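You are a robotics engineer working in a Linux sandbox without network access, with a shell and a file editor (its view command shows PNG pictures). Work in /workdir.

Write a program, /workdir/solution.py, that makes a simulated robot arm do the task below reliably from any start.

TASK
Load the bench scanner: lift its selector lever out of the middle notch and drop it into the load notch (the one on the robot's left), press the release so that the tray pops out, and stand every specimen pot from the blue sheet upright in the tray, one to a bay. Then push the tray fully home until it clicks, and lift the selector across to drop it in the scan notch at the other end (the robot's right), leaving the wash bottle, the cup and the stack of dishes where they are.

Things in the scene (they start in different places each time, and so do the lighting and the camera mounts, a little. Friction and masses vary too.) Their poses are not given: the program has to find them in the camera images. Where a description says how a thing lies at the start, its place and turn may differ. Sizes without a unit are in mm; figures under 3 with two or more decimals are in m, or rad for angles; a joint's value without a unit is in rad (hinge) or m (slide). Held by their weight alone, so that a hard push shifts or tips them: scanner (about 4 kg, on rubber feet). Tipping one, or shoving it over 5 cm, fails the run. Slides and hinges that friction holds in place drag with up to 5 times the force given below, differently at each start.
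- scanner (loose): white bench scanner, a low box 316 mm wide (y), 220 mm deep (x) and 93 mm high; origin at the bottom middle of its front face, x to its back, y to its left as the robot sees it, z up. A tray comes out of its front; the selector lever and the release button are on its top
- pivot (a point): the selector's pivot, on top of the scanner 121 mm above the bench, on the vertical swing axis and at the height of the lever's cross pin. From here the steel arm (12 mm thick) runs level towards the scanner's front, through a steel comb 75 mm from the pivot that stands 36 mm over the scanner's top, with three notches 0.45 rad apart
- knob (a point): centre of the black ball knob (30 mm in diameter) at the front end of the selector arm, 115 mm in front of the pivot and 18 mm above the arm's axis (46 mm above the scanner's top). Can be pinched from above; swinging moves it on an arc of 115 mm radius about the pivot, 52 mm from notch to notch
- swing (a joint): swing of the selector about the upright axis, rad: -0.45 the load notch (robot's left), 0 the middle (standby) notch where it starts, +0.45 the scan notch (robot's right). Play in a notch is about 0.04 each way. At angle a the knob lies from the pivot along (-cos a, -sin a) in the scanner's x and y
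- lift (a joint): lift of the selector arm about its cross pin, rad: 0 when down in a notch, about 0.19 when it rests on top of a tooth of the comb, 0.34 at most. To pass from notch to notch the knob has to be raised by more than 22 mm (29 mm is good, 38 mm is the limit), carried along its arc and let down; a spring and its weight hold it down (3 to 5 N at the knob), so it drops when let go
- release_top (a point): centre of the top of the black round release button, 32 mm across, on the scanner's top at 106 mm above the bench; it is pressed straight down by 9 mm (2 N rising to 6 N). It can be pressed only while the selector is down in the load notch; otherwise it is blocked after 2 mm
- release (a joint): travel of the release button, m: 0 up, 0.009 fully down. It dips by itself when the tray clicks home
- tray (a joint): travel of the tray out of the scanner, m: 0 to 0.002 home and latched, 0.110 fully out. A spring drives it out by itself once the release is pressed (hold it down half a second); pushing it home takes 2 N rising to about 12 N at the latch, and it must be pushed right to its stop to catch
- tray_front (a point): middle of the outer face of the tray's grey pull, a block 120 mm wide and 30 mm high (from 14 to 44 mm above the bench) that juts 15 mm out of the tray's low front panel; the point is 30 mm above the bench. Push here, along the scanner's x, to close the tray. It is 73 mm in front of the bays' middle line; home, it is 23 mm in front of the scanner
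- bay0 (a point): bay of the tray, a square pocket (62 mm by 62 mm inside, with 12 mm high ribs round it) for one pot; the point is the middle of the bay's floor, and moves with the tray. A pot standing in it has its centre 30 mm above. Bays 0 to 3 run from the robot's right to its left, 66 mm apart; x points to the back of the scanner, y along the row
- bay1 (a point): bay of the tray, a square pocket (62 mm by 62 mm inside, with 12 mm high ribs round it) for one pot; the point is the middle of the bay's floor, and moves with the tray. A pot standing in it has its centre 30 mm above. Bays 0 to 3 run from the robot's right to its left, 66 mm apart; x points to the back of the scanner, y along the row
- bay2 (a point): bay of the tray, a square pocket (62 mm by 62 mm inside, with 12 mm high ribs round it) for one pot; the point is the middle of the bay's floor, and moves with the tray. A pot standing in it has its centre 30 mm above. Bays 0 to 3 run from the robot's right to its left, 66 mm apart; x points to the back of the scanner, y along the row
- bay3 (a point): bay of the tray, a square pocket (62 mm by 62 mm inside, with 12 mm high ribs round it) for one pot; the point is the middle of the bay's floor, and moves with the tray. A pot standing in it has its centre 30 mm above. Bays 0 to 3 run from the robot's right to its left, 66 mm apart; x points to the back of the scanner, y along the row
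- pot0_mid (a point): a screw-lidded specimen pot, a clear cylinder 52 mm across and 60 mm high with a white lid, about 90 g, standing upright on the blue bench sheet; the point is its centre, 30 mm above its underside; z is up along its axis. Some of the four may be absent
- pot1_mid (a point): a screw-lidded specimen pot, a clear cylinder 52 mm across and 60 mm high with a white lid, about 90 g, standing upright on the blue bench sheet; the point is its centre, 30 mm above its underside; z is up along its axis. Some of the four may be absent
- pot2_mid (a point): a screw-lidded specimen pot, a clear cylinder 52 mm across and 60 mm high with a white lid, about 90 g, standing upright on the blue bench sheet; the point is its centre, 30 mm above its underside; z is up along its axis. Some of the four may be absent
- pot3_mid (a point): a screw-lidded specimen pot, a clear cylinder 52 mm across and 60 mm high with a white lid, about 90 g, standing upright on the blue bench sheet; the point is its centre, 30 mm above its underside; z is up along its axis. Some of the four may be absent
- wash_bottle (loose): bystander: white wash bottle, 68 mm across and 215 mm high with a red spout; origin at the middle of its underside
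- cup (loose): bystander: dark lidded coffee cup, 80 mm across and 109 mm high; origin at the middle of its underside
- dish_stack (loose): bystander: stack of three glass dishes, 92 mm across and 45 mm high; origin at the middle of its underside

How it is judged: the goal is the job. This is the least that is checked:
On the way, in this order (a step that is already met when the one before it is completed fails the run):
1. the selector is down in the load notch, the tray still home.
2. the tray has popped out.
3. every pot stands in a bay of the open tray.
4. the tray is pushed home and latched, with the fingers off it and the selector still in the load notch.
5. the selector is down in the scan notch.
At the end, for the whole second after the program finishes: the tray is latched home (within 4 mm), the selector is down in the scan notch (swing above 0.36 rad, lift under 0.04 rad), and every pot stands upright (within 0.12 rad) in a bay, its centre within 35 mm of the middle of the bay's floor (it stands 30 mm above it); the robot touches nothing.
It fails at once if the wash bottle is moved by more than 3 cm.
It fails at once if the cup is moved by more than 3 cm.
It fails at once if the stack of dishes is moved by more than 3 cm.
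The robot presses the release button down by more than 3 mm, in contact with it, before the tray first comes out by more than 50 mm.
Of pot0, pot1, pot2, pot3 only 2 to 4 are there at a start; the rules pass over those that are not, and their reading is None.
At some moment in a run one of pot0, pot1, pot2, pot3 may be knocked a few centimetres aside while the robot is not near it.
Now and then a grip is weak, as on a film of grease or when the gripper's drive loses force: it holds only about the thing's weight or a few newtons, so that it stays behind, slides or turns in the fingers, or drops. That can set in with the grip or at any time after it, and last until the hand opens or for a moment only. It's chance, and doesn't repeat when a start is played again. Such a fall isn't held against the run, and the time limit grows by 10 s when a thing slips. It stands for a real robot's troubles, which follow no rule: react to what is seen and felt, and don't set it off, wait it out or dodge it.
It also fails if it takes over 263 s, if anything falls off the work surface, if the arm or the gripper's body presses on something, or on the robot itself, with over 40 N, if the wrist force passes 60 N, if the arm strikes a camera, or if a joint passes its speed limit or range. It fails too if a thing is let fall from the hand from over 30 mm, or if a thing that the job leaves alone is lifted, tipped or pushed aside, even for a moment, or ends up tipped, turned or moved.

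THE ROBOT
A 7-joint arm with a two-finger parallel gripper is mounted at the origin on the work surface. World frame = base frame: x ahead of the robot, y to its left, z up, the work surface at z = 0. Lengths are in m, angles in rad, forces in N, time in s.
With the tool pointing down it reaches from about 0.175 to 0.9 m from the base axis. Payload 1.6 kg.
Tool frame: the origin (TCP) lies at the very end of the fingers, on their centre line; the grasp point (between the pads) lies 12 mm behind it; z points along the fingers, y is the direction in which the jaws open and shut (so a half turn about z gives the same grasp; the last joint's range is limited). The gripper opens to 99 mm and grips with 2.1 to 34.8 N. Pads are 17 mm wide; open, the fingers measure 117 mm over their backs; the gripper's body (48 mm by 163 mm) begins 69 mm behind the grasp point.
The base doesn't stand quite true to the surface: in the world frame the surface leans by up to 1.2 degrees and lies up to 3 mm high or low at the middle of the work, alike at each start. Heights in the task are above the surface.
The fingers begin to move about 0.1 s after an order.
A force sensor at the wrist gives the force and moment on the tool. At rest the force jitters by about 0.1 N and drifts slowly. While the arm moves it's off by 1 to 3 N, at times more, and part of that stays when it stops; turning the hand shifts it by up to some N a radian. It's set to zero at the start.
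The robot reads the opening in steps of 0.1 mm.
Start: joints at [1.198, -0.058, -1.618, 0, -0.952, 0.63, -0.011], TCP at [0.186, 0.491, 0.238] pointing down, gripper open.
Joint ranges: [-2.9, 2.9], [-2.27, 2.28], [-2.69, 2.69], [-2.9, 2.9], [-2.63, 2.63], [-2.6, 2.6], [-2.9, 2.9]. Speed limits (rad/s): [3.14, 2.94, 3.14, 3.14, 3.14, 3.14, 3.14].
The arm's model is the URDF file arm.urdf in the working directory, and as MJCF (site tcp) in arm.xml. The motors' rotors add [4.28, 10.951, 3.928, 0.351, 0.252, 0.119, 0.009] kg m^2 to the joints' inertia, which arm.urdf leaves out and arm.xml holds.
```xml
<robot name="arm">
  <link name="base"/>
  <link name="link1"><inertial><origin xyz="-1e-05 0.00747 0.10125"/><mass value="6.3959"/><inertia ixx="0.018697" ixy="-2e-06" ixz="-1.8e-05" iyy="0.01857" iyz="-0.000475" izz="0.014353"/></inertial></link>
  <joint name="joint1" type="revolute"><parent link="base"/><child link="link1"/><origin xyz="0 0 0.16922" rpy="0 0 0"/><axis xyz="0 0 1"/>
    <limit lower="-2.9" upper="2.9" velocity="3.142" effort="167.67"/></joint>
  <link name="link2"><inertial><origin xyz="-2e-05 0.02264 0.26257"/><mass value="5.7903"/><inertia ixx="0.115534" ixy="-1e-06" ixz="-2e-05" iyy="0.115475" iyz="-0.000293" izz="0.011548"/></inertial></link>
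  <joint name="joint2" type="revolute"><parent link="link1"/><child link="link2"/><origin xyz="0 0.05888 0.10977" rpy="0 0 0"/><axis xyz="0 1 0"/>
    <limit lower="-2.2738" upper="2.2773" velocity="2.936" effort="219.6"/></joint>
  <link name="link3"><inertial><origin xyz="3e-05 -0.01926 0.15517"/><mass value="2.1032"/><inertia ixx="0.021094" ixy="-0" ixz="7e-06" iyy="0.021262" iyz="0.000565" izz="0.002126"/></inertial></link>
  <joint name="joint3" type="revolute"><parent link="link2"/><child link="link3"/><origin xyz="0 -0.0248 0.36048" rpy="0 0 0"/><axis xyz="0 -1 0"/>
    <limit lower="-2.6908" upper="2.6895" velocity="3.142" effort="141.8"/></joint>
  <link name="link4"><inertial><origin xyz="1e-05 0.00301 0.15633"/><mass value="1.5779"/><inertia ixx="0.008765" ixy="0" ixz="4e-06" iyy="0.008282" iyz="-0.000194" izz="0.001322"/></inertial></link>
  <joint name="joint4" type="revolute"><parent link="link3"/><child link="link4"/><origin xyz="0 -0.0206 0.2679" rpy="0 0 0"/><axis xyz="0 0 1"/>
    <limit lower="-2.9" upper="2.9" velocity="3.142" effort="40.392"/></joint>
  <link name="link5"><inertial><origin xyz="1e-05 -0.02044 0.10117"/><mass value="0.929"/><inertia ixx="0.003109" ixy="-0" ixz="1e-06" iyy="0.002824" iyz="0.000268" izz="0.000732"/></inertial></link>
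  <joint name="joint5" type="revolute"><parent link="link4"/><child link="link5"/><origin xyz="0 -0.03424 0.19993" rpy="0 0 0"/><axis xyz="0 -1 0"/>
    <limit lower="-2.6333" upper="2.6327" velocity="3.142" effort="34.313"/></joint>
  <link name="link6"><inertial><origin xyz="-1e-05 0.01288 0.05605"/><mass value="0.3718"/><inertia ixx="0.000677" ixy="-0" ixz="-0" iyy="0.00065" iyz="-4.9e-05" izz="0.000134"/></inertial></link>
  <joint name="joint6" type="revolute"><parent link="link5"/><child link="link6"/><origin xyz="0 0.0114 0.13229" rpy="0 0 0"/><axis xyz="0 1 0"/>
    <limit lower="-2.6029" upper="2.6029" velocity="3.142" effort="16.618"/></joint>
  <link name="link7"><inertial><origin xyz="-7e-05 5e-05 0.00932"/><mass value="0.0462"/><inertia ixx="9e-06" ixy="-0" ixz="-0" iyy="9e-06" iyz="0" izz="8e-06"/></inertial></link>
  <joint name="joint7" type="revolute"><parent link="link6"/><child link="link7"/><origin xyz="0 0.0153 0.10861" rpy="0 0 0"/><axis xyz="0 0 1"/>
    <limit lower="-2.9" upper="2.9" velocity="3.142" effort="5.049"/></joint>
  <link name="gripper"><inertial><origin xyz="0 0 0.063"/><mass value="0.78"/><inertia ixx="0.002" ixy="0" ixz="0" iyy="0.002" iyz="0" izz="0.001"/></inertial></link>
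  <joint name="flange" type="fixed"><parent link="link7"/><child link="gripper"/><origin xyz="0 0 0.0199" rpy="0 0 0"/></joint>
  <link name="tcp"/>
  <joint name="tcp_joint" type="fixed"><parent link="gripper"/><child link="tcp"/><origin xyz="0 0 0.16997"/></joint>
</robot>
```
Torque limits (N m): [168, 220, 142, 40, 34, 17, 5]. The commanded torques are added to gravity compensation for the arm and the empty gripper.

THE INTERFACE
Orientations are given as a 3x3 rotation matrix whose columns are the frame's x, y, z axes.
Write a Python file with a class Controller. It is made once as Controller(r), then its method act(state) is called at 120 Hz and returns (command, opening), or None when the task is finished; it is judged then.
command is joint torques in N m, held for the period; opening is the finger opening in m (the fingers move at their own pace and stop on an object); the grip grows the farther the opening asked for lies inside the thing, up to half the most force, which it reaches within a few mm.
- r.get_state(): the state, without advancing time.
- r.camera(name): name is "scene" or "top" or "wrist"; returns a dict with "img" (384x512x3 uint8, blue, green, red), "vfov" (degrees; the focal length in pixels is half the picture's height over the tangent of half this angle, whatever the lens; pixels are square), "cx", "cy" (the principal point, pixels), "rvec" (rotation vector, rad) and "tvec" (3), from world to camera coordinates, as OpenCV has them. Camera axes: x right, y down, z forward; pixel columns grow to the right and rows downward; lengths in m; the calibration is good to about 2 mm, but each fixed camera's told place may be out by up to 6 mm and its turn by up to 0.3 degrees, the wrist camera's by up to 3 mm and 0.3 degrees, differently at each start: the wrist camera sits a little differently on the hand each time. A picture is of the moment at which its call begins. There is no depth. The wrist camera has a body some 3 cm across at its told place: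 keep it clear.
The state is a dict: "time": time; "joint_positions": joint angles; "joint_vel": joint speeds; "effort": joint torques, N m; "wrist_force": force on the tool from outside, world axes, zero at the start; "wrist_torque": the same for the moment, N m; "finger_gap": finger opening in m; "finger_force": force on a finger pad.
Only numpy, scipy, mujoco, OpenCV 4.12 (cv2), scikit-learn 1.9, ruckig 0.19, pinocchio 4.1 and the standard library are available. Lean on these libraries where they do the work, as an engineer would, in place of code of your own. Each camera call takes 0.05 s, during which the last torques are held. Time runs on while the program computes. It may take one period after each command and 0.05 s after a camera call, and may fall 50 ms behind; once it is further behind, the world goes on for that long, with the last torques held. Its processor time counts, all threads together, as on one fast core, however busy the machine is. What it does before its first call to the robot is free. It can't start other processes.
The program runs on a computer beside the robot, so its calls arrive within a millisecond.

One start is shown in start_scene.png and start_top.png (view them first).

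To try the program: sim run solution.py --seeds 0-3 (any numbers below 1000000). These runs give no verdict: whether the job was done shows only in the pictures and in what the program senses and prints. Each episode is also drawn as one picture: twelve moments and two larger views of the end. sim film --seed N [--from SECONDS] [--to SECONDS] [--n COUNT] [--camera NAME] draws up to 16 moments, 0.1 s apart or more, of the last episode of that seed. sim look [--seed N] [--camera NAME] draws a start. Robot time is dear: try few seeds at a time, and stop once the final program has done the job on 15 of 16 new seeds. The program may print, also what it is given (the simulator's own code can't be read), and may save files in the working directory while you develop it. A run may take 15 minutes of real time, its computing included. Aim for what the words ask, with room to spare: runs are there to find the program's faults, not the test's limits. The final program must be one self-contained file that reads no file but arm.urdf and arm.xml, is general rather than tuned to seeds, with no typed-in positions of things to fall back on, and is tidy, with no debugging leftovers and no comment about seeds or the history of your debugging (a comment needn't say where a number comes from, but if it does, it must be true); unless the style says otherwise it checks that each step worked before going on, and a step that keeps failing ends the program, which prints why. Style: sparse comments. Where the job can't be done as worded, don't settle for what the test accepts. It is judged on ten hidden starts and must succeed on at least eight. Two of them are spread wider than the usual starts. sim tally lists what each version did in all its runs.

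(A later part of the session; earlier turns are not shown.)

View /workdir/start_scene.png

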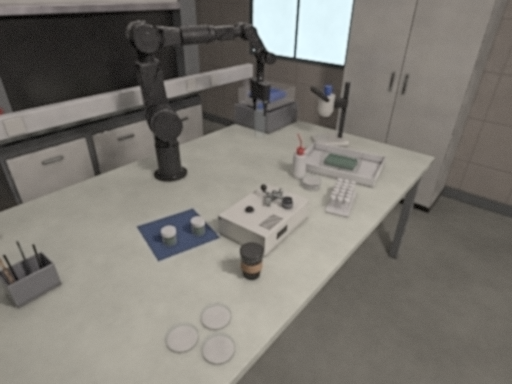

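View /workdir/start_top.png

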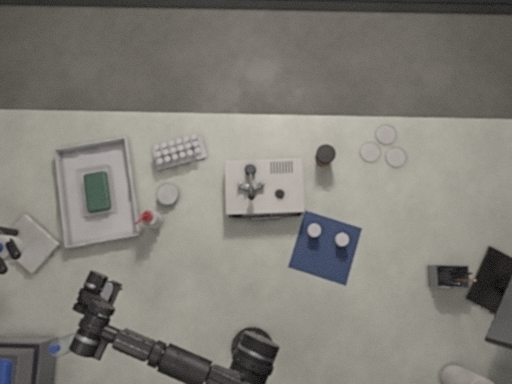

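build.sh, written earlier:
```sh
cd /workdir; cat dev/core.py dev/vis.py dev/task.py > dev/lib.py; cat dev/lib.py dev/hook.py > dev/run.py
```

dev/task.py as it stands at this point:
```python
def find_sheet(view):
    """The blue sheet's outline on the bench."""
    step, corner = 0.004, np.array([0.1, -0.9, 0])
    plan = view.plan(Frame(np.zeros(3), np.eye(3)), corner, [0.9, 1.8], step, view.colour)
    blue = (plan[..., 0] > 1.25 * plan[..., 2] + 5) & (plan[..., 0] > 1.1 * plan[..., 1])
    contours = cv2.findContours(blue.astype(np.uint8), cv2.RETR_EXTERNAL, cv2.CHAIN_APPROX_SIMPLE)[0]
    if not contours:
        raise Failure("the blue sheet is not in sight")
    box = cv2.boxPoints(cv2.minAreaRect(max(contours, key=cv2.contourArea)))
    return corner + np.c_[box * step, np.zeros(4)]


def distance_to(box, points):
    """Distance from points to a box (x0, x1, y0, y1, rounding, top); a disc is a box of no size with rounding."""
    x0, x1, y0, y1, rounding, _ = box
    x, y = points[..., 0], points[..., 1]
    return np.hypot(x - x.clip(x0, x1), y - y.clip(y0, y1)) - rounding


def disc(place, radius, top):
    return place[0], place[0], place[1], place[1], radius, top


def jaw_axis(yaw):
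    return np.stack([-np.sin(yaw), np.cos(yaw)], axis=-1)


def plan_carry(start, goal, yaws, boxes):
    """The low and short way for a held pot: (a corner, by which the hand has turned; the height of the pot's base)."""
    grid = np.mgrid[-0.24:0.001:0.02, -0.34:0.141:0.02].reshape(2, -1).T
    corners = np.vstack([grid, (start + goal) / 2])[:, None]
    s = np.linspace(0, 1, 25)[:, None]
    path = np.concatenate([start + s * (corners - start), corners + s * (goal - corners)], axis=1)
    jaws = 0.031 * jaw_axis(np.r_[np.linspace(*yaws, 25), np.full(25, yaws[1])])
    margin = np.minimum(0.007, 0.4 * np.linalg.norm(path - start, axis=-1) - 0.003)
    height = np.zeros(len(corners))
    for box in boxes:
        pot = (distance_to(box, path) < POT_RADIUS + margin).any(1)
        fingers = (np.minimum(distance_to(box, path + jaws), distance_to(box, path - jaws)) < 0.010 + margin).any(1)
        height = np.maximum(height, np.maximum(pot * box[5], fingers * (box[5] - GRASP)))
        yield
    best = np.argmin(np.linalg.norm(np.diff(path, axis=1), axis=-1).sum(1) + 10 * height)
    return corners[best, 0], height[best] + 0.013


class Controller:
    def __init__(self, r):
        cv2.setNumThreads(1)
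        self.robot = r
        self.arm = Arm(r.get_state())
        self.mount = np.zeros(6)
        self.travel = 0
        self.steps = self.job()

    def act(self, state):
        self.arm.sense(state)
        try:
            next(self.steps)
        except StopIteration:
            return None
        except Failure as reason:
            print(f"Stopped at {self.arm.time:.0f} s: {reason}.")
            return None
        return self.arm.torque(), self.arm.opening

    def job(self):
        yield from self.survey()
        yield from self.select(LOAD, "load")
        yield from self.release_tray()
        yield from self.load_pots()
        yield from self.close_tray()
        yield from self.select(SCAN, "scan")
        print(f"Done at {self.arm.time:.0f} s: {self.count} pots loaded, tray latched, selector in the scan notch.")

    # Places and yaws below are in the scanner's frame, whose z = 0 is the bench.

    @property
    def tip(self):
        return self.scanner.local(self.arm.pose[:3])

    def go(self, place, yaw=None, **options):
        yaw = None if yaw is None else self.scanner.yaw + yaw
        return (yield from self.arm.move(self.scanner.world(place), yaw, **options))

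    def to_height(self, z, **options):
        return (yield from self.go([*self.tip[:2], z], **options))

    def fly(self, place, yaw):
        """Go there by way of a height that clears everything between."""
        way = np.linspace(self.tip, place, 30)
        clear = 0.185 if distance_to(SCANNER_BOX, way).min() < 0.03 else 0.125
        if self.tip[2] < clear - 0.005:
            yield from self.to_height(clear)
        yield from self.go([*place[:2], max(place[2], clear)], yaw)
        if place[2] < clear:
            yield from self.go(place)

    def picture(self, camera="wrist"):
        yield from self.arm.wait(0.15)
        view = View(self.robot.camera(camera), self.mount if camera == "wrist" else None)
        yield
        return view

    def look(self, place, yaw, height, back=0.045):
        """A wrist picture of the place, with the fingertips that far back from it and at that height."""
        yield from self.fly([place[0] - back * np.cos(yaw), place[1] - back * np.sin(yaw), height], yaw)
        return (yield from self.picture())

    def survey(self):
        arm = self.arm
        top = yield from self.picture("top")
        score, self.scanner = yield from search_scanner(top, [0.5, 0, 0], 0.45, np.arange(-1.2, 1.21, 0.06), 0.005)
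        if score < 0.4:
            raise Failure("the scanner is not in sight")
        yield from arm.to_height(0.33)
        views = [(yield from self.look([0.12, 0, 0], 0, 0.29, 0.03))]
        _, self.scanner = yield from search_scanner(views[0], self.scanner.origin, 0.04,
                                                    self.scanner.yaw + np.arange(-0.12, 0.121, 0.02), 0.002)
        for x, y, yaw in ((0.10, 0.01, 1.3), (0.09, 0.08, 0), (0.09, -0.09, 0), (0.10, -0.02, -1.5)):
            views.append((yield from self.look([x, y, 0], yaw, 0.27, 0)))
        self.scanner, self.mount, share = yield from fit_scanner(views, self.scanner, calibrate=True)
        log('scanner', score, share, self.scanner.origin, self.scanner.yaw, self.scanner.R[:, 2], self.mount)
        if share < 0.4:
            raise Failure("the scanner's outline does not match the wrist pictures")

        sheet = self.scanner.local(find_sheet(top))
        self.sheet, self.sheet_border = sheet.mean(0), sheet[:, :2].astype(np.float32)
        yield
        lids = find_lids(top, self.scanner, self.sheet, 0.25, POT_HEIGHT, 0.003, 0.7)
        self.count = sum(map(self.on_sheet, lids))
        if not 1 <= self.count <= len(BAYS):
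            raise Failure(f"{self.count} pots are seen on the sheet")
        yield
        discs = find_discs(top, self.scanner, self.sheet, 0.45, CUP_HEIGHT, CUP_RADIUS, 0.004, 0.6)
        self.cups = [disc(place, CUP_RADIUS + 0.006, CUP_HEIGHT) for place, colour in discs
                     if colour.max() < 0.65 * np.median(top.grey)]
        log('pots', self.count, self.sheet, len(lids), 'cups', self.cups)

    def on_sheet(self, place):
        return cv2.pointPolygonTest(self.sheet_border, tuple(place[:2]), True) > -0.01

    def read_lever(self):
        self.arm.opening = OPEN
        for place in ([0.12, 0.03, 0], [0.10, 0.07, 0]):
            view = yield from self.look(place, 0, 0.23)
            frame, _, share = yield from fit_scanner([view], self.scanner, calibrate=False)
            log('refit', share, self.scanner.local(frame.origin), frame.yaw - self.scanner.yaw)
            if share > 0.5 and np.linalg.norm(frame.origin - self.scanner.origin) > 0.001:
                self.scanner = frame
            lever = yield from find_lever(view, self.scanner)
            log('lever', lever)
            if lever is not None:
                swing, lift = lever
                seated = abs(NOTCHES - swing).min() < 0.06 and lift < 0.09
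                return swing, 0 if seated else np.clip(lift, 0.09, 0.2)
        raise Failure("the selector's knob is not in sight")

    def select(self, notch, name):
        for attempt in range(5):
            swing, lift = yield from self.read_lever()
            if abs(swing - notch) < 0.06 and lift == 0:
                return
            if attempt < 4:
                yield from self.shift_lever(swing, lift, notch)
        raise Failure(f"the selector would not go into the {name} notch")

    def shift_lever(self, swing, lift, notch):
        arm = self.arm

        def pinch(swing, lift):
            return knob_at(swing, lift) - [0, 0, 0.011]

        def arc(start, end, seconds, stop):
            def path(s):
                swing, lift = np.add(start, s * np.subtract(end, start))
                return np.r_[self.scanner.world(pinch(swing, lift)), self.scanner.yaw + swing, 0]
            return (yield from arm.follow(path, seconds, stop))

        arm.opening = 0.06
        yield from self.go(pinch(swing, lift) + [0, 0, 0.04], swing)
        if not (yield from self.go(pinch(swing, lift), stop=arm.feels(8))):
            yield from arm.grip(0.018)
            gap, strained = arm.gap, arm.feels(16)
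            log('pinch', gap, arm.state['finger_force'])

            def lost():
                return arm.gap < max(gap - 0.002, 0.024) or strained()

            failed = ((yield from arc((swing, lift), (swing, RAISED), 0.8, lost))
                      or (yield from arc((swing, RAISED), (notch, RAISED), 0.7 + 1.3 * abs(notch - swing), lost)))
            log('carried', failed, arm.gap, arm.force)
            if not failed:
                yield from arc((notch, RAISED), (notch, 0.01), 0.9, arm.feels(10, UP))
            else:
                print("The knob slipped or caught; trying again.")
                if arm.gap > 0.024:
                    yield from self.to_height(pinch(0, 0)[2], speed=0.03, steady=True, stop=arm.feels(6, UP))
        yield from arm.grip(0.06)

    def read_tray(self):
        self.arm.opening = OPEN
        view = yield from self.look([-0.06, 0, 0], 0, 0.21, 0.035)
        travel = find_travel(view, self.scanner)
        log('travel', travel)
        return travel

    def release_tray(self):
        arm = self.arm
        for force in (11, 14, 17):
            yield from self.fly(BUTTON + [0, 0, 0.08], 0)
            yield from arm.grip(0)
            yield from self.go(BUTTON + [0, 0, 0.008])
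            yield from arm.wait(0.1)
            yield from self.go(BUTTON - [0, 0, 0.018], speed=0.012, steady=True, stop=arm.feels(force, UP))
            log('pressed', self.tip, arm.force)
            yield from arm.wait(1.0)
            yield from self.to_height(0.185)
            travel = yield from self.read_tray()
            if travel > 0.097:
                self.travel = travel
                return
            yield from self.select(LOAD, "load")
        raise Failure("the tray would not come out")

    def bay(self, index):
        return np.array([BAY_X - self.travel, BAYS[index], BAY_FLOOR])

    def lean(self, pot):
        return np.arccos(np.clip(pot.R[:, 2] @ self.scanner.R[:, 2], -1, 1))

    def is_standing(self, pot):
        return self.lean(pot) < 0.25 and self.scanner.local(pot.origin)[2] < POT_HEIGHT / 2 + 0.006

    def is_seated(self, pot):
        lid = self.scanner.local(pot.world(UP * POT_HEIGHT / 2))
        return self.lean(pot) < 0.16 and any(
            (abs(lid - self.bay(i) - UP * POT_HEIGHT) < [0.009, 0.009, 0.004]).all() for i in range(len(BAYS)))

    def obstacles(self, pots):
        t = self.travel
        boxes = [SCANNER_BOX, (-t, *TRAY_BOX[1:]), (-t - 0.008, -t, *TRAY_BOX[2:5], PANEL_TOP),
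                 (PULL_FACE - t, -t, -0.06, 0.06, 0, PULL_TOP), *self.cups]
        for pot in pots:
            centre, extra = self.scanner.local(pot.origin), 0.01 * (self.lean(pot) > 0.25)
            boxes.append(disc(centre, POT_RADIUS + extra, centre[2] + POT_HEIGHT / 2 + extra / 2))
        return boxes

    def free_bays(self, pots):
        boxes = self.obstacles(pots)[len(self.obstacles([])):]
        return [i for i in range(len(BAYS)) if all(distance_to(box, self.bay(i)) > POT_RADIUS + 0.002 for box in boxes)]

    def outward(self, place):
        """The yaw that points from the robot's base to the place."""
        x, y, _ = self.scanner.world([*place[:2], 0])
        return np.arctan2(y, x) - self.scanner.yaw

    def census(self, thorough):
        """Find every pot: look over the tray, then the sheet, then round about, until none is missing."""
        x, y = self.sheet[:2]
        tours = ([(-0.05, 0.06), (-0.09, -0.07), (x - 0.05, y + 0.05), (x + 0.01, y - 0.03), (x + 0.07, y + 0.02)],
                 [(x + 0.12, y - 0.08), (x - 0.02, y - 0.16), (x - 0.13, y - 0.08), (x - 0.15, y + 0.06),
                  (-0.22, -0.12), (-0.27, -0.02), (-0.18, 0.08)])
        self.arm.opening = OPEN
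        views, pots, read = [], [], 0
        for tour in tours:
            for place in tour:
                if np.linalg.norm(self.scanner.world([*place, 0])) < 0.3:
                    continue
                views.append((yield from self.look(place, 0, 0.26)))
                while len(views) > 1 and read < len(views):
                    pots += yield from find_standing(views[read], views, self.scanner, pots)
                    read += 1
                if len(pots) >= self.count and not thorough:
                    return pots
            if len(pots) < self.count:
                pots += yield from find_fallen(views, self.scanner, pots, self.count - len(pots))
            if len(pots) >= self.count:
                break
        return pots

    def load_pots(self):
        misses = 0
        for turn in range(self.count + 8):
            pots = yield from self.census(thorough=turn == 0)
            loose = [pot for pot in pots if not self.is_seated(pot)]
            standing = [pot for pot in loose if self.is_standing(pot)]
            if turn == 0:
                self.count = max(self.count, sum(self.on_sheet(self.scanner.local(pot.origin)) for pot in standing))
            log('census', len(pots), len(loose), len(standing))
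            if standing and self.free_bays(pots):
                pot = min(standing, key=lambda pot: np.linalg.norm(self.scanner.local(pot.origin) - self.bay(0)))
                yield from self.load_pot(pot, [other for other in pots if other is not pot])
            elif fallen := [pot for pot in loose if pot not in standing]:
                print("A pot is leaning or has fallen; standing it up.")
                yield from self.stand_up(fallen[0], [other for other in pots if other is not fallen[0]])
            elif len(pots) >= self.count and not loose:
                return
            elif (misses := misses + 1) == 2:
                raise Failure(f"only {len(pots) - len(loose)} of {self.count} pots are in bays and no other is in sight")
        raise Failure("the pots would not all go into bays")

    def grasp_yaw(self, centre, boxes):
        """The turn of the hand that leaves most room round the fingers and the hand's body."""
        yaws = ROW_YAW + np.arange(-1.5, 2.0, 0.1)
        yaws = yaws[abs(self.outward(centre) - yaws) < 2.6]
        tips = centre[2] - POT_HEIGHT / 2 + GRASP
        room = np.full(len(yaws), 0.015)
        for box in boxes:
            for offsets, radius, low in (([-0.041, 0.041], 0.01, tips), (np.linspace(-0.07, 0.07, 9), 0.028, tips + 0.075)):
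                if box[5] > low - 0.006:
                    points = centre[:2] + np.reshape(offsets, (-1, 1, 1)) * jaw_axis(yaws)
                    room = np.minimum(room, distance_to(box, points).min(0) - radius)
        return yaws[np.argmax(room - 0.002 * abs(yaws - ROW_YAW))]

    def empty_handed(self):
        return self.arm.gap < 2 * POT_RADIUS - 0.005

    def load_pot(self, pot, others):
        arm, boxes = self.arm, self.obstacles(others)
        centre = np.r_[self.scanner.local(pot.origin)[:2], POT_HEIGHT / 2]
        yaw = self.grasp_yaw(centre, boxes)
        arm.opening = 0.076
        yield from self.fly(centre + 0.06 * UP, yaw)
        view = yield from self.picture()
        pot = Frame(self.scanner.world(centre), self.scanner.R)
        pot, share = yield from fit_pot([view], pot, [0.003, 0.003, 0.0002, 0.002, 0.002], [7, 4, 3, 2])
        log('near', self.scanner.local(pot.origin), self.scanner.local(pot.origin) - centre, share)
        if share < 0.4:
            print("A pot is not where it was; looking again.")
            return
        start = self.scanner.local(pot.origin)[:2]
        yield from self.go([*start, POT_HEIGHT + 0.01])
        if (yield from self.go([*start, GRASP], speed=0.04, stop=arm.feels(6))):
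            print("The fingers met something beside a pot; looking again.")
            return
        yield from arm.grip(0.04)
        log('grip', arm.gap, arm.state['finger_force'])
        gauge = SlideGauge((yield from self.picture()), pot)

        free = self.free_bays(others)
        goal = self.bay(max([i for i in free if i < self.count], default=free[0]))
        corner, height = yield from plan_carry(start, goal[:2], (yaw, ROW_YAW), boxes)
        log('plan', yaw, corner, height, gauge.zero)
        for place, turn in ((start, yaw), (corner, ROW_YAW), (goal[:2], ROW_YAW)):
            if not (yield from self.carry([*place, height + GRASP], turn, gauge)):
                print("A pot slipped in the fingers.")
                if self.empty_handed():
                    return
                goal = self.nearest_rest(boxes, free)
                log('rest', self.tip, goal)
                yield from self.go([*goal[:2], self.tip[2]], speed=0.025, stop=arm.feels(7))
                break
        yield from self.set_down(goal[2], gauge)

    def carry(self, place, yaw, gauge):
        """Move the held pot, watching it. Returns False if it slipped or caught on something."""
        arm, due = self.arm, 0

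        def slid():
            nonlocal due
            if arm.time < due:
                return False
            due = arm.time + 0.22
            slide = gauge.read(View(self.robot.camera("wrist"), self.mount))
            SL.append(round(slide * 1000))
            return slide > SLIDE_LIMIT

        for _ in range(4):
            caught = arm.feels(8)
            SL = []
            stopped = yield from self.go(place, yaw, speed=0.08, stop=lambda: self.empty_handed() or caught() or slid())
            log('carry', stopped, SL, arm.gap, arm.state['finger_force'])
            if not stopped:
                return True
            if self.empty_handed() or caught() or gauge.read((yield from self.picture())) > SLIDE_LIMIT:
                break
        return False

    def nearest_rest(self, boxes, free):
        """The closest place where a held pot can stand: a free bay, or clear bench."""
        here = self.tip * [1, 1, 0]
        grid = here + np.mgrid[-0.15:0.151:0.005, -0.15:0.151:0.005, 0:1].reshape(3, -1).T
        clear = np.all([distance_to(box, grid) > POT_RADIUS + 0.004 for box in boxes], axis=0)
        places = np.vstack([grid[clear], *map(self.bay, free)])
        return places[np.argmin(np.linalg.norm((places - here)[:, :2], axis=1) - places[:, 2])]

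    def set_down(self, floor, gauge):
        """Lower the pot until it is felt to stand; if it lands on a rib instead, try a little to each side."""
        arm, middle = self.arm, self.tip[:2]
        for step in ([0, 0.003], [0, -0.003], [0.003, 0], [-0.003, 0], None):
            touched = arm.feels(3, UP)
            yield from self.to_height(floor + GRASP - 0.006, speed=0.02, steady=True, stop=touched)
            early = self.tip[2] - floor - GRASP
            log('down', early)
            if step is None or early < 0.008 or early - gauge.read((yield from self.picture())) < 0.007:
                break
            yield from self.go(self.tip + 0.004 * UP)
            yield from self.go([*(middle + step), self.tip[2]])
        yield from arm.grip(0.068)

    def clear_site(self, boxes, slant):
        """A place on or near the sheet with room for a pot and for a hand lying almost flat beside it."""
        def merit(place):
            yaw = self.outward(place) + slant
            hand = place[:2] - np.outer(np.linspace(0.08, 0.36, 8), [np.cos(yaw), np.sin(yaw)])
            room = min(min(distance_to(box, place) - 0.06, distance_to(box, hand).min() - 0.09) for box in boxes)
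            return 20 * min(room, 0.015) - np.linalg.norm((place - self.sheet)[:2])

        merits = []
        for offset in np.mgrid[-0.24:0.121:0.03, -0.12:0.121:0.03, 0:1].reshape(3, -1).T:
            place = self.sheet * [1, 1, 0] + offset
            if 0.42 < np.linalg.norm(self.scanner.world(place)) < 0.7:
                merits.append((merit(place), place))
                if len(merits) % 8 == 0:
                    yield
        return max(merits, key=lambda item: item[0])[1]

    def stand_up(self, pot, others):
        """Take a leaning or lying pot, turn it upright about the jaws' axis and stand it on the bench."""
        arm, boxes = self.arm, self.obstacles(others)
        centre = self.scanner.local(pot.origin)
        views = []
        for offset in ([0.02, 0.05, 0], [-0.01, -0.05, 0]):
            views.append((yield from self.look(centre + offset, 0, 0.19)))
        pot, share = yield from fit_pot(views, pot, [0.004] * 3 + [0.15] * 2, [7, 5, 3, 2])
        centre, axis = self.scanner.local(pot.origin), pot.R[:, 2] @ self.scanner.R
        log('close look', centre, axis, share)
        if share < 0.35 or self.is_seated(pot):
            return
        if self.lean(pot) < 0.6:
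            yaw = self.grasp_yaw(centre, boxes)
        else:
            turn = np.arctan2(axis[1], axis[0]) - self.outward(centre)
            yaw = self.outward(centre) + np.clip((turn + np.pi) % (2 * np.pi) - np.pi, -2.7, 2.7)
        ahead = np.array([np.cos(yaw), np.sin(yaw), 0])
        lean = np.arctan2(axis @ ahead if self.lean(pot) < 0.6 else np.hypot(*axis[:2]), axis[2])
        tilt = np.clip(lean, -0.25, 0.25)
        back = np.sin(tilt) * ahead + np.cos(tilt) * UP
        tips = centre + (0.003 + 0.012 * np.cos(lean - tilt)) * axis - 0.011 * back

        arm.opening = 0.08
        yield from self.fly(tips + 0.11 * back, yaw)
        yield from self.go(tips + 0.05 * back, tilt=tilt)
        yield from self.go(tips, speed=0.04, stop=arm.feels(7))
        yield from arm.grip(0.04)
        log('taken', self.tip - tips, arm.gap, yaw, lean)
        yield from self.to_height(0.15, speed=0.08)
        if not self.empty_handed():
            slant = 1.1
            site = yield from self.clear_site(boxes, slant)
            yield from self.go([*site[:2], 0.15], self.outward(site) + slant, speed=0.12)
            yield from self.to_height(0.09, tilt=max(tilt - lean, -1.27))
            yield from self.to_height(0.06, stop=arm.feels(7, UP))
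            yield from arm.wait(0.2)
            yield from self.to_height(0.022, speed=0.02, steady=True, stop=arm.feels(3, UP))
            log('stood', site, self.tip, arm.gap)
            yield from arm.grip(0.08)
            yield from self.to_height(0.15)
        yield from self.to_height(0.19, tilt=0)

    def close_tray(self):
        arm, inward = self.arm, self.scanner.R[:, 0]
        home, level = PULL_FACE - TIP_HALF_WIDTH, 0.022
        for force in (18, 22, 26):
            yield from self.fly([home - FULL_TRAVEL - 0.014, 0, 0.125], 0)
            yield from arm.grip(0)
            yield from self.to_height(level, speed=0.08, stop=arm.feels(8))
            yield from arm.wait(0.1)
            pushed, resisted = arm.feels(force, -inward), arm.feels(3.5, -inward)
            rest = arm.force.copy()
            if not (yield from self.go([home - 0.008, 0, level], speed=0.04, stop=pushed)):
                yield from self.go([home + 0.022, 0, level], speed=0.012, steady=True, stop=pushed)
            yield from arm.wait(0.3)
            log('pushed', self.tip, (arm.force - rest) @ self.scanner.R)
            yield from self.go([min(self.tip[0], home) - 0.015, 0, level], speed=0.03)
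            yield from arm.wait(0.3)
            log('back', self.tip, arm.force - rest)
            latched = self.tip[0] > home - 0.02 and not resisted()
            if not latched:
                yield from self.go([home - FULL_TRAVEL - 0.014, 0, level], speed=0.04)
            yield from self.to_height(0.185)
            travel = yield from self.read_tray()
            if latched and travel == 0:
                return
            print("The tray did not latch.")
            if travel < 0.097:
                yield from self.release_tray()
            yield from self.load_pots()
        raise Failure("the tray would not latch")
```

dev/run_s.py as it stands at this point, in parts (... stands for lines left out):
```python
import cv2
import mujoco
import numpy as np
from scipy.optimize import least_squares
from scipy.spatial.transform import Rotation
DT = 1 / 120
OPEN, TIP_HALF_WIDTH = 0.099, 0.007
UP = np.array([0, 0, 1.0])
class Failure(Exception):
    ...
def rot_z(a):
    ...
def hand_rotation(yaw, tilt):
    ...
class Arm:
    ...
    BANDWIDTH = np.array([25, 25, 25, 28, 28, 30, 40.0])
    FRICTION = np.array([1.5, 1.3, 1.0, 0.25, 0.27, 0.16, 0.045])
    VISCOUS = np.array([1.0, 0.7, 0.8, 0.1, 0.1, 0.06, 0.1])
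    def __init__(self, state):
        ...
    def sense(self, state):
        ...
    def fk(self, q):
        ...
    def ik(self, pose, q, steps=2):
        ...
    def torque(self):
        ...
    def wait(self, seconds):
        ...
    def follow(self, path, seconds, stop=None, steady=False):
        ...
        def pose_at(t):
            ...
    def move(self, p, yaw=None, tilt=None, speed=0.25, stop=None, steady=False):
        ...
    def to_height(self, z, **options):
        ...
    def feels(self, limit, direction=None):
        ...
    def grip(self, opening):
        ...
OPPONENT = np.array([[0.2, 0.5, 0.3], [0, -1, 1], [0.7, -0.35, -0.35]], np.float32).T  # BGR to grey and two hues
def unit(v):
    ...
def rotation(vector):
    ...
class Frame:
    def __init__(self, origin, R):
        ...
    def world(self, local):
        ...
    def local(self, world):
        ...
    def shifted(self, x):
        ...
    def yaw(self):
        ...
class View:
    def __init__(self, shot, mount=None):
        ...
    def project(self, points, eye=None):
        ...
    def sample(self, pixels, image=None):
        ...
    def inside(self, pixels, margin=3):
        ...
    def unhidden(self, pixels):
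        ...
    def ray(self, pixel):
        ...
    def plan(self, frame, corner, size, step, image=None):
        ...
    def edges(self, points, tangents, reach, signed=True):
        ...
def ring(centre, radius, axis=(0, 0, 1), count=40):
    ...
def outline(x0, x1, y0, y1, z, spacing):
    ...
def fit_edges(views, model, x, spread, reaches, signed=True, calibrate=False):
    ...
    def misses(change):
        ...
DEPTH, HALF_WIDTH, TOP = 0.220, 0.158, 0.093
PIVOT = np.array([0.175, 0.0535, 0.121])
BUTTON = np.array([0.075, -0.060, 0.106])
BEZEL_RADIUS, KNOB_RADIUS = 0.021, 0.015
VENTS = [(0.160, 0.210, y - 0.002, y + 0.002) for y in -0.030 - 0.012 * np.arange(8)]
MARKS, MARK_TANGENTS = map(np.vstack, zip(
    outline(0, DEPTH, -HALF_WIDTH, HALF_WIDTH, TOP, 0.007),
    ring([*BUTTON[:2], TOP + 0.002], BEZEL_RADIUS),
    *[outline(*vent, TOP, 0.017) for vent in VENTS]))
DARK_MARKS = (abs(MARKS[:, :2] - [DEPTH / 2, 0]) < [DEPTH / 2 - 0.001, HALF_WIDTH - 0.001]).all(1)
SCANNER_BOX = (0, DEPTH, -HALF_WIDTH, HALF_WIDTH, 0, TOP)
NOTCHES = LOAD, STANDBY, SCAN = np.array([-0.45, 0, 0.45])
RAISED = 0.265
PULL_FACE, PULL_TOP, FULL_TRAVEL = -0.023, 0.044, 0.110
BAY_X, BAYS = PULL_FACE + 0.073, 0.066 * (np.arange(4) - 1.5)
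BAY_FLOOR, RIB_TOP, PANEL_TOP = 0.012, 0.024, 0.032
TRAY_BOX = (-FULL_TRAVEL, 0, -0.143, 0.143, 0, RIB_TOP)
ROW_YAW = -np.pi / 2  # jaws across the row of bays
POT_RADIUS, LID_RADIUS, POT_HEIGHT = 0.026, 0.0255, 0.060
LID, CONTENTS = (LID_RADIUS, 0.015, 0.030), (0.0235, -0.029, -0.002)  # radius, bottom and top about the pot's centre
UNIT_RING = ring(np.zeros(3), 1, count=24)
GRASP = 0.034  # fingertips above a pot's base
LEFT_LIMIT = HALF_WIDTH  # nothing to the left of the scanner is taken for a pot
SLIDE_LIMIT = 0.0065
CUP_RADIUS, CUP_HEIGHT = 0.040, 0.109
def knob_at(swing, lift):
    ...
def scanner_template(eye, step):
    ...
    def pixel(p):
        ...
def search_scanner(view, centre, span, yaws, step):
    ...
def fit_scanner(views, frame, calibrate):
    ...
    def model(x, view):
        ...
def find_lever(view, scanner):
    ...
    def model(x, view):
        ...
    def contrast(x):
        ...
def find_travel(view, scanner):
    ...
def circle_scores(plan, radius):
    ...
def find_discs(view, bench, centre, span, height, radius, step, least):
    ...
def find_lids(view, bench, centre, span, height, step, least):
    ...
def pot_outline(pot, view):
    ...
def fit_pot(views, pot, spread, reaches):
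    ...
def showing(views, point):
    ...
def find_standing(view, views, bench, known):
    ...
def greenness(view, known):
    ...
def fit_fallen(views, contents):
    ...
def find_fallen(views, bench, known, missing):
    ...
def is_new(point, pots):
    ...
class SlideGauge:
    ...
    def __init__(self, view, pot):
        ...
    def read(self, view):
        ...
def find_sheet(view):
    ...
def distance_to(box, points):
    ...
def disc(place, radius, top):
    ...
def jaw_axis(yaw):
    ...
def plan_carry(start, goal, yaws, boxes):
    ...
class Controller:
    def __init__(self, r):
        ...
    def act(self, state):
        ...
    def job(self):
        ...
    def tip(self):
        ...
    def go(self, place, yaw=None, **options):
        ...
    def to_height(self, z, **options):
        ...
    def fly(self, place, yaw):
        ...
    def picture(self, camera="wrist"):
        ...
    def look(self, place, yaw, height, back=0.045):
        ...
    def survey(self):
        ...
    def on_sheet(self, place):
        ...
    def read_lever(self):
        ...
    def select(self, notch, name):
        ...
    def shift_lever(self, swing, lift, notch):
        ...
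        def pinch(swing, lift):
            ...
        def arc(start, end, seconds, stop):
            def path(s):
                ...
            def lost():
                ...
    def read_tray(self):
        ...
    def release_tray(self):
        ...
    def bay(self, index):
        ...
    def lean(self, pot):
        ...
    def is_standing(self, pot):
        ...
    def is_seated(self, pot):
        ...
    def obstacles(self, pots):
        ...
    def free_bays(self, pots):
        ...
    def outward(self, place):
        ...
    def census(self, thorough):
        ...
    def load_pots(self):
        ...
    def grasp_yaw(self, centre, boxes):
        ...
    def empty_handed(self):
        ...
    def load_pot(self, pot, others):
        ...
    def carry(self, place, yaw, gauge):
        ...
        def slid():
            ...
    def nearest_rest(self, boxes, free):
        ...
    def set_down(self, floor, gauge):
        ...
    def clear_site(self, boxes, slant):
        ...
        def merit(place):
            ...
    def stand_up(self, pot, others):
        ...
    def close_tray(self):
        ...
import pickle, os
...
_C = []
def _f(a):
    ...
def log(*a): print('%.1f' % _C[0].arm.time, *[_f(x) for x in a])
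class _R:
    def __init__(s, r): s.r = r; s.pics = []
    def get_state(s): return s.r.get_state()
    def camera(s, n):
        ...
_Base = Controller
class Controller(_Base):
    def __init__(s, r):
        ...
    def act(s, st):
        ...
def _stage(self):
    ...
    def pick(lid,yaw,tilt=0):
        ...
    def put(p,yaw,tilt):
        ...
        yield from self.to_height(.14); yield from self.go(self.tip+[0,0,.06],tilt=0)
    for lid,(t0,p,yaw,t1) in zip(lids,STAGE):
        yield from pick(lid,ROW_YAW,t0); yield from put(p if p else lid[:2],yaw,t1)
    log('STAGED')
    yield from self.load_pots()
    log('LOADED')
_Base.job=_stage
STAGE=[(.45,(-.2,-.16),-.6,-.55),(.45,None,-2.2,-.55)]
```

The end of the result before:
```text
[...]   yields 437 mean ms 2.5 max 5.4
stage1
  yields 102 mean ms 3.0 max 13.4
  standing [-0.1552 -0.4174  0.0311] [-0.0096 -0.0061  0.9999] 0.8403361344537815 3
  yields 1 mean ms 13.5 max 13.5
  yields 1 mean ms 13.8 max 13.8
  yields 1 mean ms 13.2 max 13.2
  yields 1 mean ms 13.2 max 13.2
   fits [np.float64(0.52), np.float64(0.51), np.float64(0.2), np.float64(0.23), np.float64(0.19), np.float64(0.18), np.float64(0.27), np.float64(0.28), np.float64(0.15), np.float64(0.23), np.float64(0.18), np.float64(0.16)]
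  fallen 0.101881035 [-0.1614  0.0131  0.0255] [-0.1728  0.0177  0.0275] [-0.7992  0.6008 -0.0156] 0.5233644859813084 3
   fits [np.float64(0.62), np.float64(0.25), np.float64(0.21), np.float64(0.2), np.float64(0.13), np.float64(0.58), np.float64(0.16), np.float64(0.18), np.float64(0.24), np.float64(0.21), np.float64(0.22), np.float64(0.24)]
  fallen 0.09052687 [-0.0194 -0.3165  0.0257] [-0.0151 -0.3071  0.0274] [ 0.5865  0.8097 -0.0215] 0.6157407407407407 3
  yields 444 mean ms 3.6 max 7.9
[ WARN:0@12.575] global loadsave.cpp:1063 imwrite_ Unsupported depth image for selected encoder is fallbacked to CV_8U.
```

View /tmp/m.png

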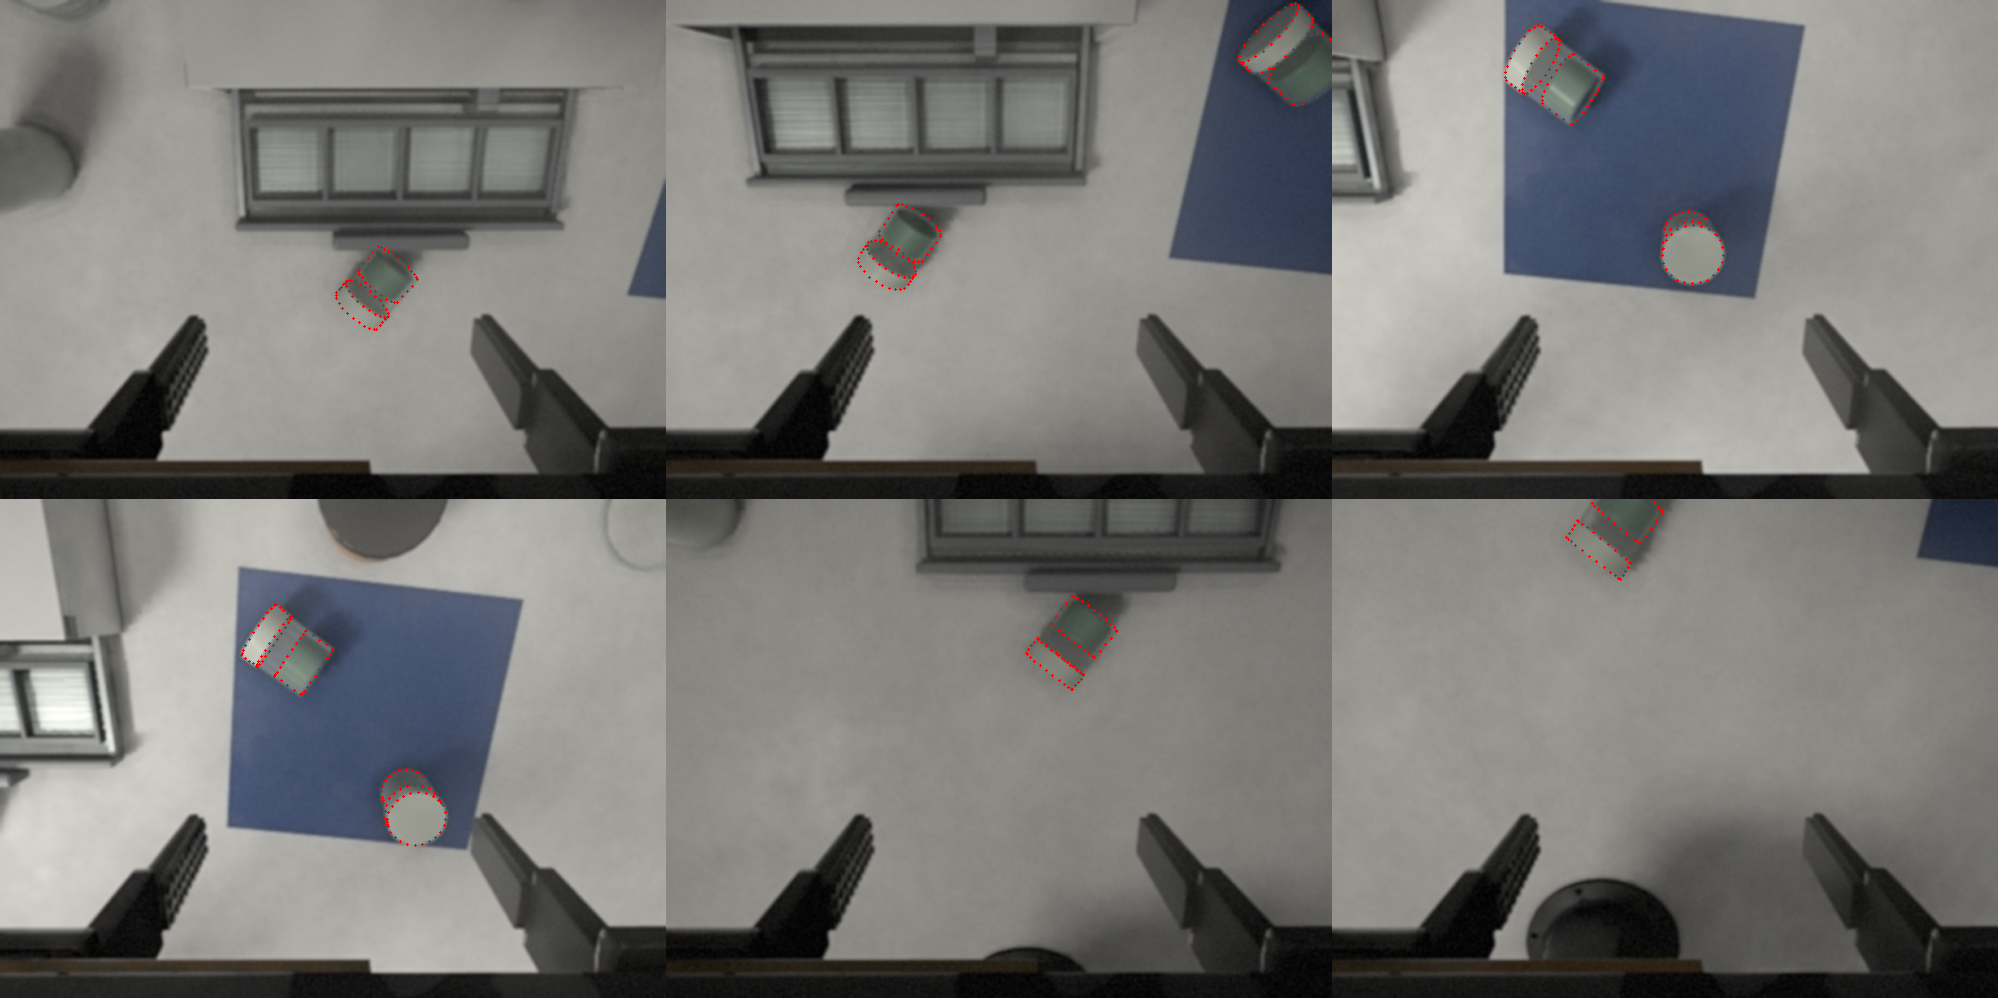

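```bash
cd /workdir && sed -i 's/\[:12\]/[:16]/; /log(.   fits/d' dev/pots.py && sed -i 's/if share < 0.4:\n            print("A pot is not/X/' dev/task.py && python - <<'E'
s=open('/workdir/dev/task.py').read()
s=s.replace('if share < 0.4:\n            print("A pot is not','if share < 0.28:\n            print("A pot is not').replace("share < 0.35 or self.is_seated","share < 0.28 or self.is_seated")
open('/workdir/dev/task.py','w').write(s)
E
sh dev/build.sh
(cat dev/run.py dev/stage.py; echo "STAGE=[(.45,(-.2,-.16),-.6,-.55),(.45,None,-2.2,-.55)]") > dev/run_s.py; sim run dev/run_s.py --seeds 1 > dev/o.txt; (cat dev/run.py dev/stage.py; echo "STAGE=[(0,(-.058,.042),ROW_YAW,0),(.45,(-.06,-.075),ROW_YAW,-.55)]") > dev/run_s.py; sim run dev/run_s.py --seeds 4 >> dev/o.txt; grep -v "carry False\|pinch\|refit\|lever" dev/o.txt
```

```text
seed 1: ran (209.94 s)
  peaks (forces smoothed over 0.04 s; joint_speed as a share of its limit): {'wrist_N': 15.75, 'joint_speed': 0.58}
  printed:
    10.3 scanner 0.8096 0.7815 [ 0.5904  0.0866 -0.    ] 0.2243 [ 0.0044 -0.0039  1.    ] [ 0.0027 -0.0006 -0.     -0.0006 -0.0012  0.0014]
    10.3 pots 3 [-0.0849 -0.3637  0.0015] 3 cups [[0.0851, 0.0851, -0.3617, -0.3617, 0.046, 0.109]]
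    15.9 carried False 0.029 [-5.9743  1.1542 -3.9921]
    22.5 pressed [ 0.075  -0.06    0.0964] [-2.5892 -1.2142 11.6381]
    25.2    tray scores 1.0 1.126
    25.2 travel 0.11
    27.1   standing [-0.0563  0.0912  0.0427] [-0.0107  0.0175  0.9998] 0.3605 2
    28.2   standing [-0.1241 -0.3117  0.0312] [0.0301 0.0879 0.9957] 0.4464 1
    29.6   standing [-0.126  -0.3166  0.0308] [ 0.     -0.0116  0.9999] 0.8372 2
    29.7   standing [-0.1553 -0.4174  0.0306] [-0.0075 -0.0101  0.9999] 0.8261 1
    30.8   standing [-0.0264 -0.3222  0.0293] [ 0.0009 -0.0318  0.9995] 0.8438 1
    53.4 STAGED
    59.7   standing [-0.1554 -0.4174  0.0306] [-0.0038 -0.0131  0.9999] 0.7826 1
    64.3   fallen 0.0933 [-0.1662  0.0205  0.0252] [-0.1748  0.0257  0.0247] [-0.8022  0.5868  0.1104] 0.4014 2
    66.6   fallen 0.0898 [-0.0174 -0.3134  0.0257] [-0.0134 -0.3048  0.0283] [ 0.5865  0.8097 -0.0203] 0.7014 2
    66.6 census 3 3 1
    69.1 near [-0.1559 -0.4173  0.03  ] [-0.0006  0.      0.    ] 0.7442
    70.6 grip 0.0517 17.397
    70.9 plan -1.5708 [-0.08 -0.18] 0.037 -0.002
    78.5 down -0.0015
    82.6   standing [-0.0603  0.0321  0.0415] [0.0048 0.0262 0.9996] 0.7333 2
    89.4   fallen 0.0934 [-0.1663  0.0205  0.0252] [-0.1783  0.0288  0.023 ] [-0.76    0.5896  0.2734] 0.2587 2
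    91.7   fallen 0.0905 [-0.0174 -0.3134  0.0257] [-0.0134 -0.3047  0.0282] [ 0.5879  0.8086 -0.021 ] 0.6944 2
    100.9   fallen 0.0999 [-0.1624  0.0195  0.0254] [-0.1727  0.0243  0.0275] [-0.8099  0.5866  0.0002] 0.528 3
    100.9 census 3 2 0
    A pot is leaning or has fallen; standing it up.
    103.7 close look [-0.013  -0.3047  0.0283] [ 0.5841  0.8116 -0.0132] 0.6923
    107.2 taken [-0. -0.  0.] 0.0517 0.947 1.584
    115.0 stood [-0.0849 -0.3637  0.    ] [-0.0849 -0.3637  0.034 ] 0.0517
    122.0   standing [-0.0602  0.0319  0.0415] [0.0016 0.0325 0.9995] 0.76 2
    124.5   standing [-0.0941 -0.3681  0.0306] [0.0076 0.0226 0.9997] 0.9062 1
    128.8   fallen 0.0933 [-0.1662  0.0204  0.0252] [-0.1779  0.0285  0.0237] [-0.755   0.5914  0.2833] 0.2587 2
    138.0   fallen 0.0996 [-0.1614  0.0205  0.0254] [-0.1726  0.0242  0.0277] [-0.8088  0.5881  0.0029] 0.5607 3
    138.0 census 3 2 1
    140.7 near [-0.0942 -0.3674  0.03  ] [-0.0001  0.0007  0.    ] 0.6744
    142.2 grip 0.0517 17.397
    142.5 plan -1.5708 [-0.0771 -0.2002] 0.037 -0.001
    148.5 down -0.001
    152.6   standing [-0.0605  0.0323  0.0414] [0.0112 0.0183 0.9998] 0.7568 2
    152.7   standing [-0.0604 -0.0329  0.0412] [ 0.0089 -0.0116  0.9999] 0.8194 2
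    158.9   fallen 0.0928 [-0.1663  0.0193  0.0252] [-0.1779  0.0289  0.0232] [-0.7702  0.5796  0.2662] 0.3099 2
    168.1   fallen 0.0995 [-0.1624  0.0196  0.0254] [-0.1728  0.0242  0.0278] [-0.8029  0.596   0.009 ] 0.5396 3
    168.1 census 3 1 0
    A pot is leaning or has fallen; standing it up.
    169.9 close look [-0.1725  0.0252  0.029 ] [-0.8049  0.5914  0.0495] 0.3944
    175.0 taken [-0.  0.  0.] 0.0517 2.5079 1.5213
    185.2 stood [-0.0849 -0.3637  0.    ] [-0.0849 -0.3637  0.0355] 0.0517
    192.3   standing [-0.0603  0.0321  0.0416] [0.0032 0.0282 0.9996] 0.7467 2
    192.4   standing [-0.0598 -0.0329  0.0412] [-0.0138 -0.0126  0.9998] 0.7917 2
    194.4   standing [-0.0919 -0.3674  0.0317] [-0.0126  0.0342  0.9993] 1.0 1
    194.5 census 3 1 1
    197.0 near [-0.0928 -0.3668  0.03  ] [-0.0009  0.0007  0.    ] 0.6512
    198.5 grip 0.0517 17.3942
    198.8 plan -1.5708 [-0.0764 -0.2329] 0.037 -0.002
    204.0 down -0.0008
    208.1   standing [-0.0604  0.0319  0.0415] [0.0055 0.0357 0.9993] 0.7733 2
    208.2   standing [-0.0602 -0.033   0.0418] [ 0.0018 -0.0105  0.9999] 0.8056 2
    208.3   standing [-0.0593 -0.1     0.0426] [-0.0275  0.0275  0.9992] 0.7561 2
    208.6 census 3 0 0
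    208.6 LOADED
    dev/runs/04962c89.pkl
seed 1 drawn, picture: /workdir/pics/film_15_1.png
1 run
seed 4: ran (124.62 s)
  peaks (forces smoothed over 0.04 s; joint_speed as a share of its limit): {'wrist_N': 16.85, 'joint_speed': 0.61}
  printed:
    10.6 scanner 0.859 0.7154 [ 0.5718 -0.018  -0.0021] 0.1177 [ 0.0064 -0.0028  1.    ] [ 0.0013  0.0021  0.      0.003  -0.0033  0.0025]
    10.6 pots 3 [-0.1442 -0.3365  0.0024] 3 cups [[0.1338, 0.1338, -0.2465, -0.2465, 0.046, 0.109]]
    16.2 carried False 0.029 [-3.106   3.3528 -3.4582]
    22.6 pressed [ 0.075  -0.06    0.0987] [-0.8011  0.2378 11.8702]
    25.3    tray scores 1.0 1.0398
    25.3 travel 0.11
    27.7   standing [-0.0624 -0.2909  0.0304] [-0.0038 -0.0157  0.9999] 0.8214 1
    29.6   standing [-0.2013 -0.376   0.0301] [-0.0135 -0.0126  0.9998] 0.7907 1
    30.6   standing [-0.0852 -0.4164  0.0309] [-0.0145  0.0451  0.9989] 1.0 1
    50.3 STAGED
    53.4   standing [-0.0581  0.0337  0.0453] [ 0.0086 -0.1699  0.9854] 0.7778 2
    56.3   standing [-0.0851 -0.4164  0.0311] [-0.0199  0.0469  0.9987] 1.0333 1
    59.9   fallen 0.1283 [-0.0557 -0.0925  0.0401] [-0.0603 -0.0817  0.0458] [0.0328 0.9148 0.4026] 0.4691 3
    59.9 census 3 3 1
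    62.3 near [-0.0863 -0.4152  0.0301] [-0.0012  0.0012  0.0001] 0.6818
    63.9 grip 0.0517 17.3951
    64.1 plan -1.5708 [-0.22  0.1 ] 0.045 -0.001
    74.9 down 0.0025
    79.0   standing [-0.06    0.0989  0.0416] [0.0026 0.0021 1.    ] 0.8023 2
    79.1   standing [-0.0577  0.0319  0.0449] [-0.0054 -0.0939  0.9956] 0.5733 2
    85.2   fallen 0.1285 [-0.0567 -0.0924  0.0401] [-0.0603 -0.0818  0.0457] [0.0278 0.9174 0.3971] 0.5 3
    85.2 census 3 1 0
    A pot is leaning or has fallen; standing it up.
    87.6 close look [-0.06   -0.0851  0.0465] [0.0168 0.9561 0.2927] 0.6222
    91.6 taken [ 0.  0. -0.] 0.0517 1.5532 1.2738
    100.0 stood [-0.1442 -0.3365  0.    ] [-0.1442 -0.3365  0.0358] 0.0517
    106.5   standing [-0.06    0.0985  0.0418] [0.005  0.0134 0.9999] 0.7931 2
    106.6   standing [-0.0579  0.0313  0.0446] [ 0.0021 -0.0665  0.9978] 0.6234 2
    108.5   standing [-0.1539 -0.3412  0.0299] [0.0033 0.0477 0.9989] 1.0 1
    108.5 census 3 1 1
    111.0 near [-0.1546 -0.3397  0.03  ] [-0.0006  0.0014  0.    ] 0.75
    112.5 grip 0.0517 17.394
    112.8 plan -1.5708 [-0.08 -0.18] 0.037 -0.001
    118.7 down -0.0007
    122.7   standing [-0.0598  0.0985  0.0417] [-0.0025  0.0114  0.9999] 0.7791 2
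    122.9   standing [-0.0598 -0.0324  0.0416] [-0.0097 -0.0275  0.9996] 0.7941 2
    123.0   standing [-0.058   0.0309  0.0447] [ 0.0067 -0.0597  0.9982] 0.6316 2
    123.3 census 3 0 0
    123.3 LOADED
    dev/runs/045bbb1d.pkl
seed 4 drawn, picture: /workdir/pics/film_16_4.png
1 run
```

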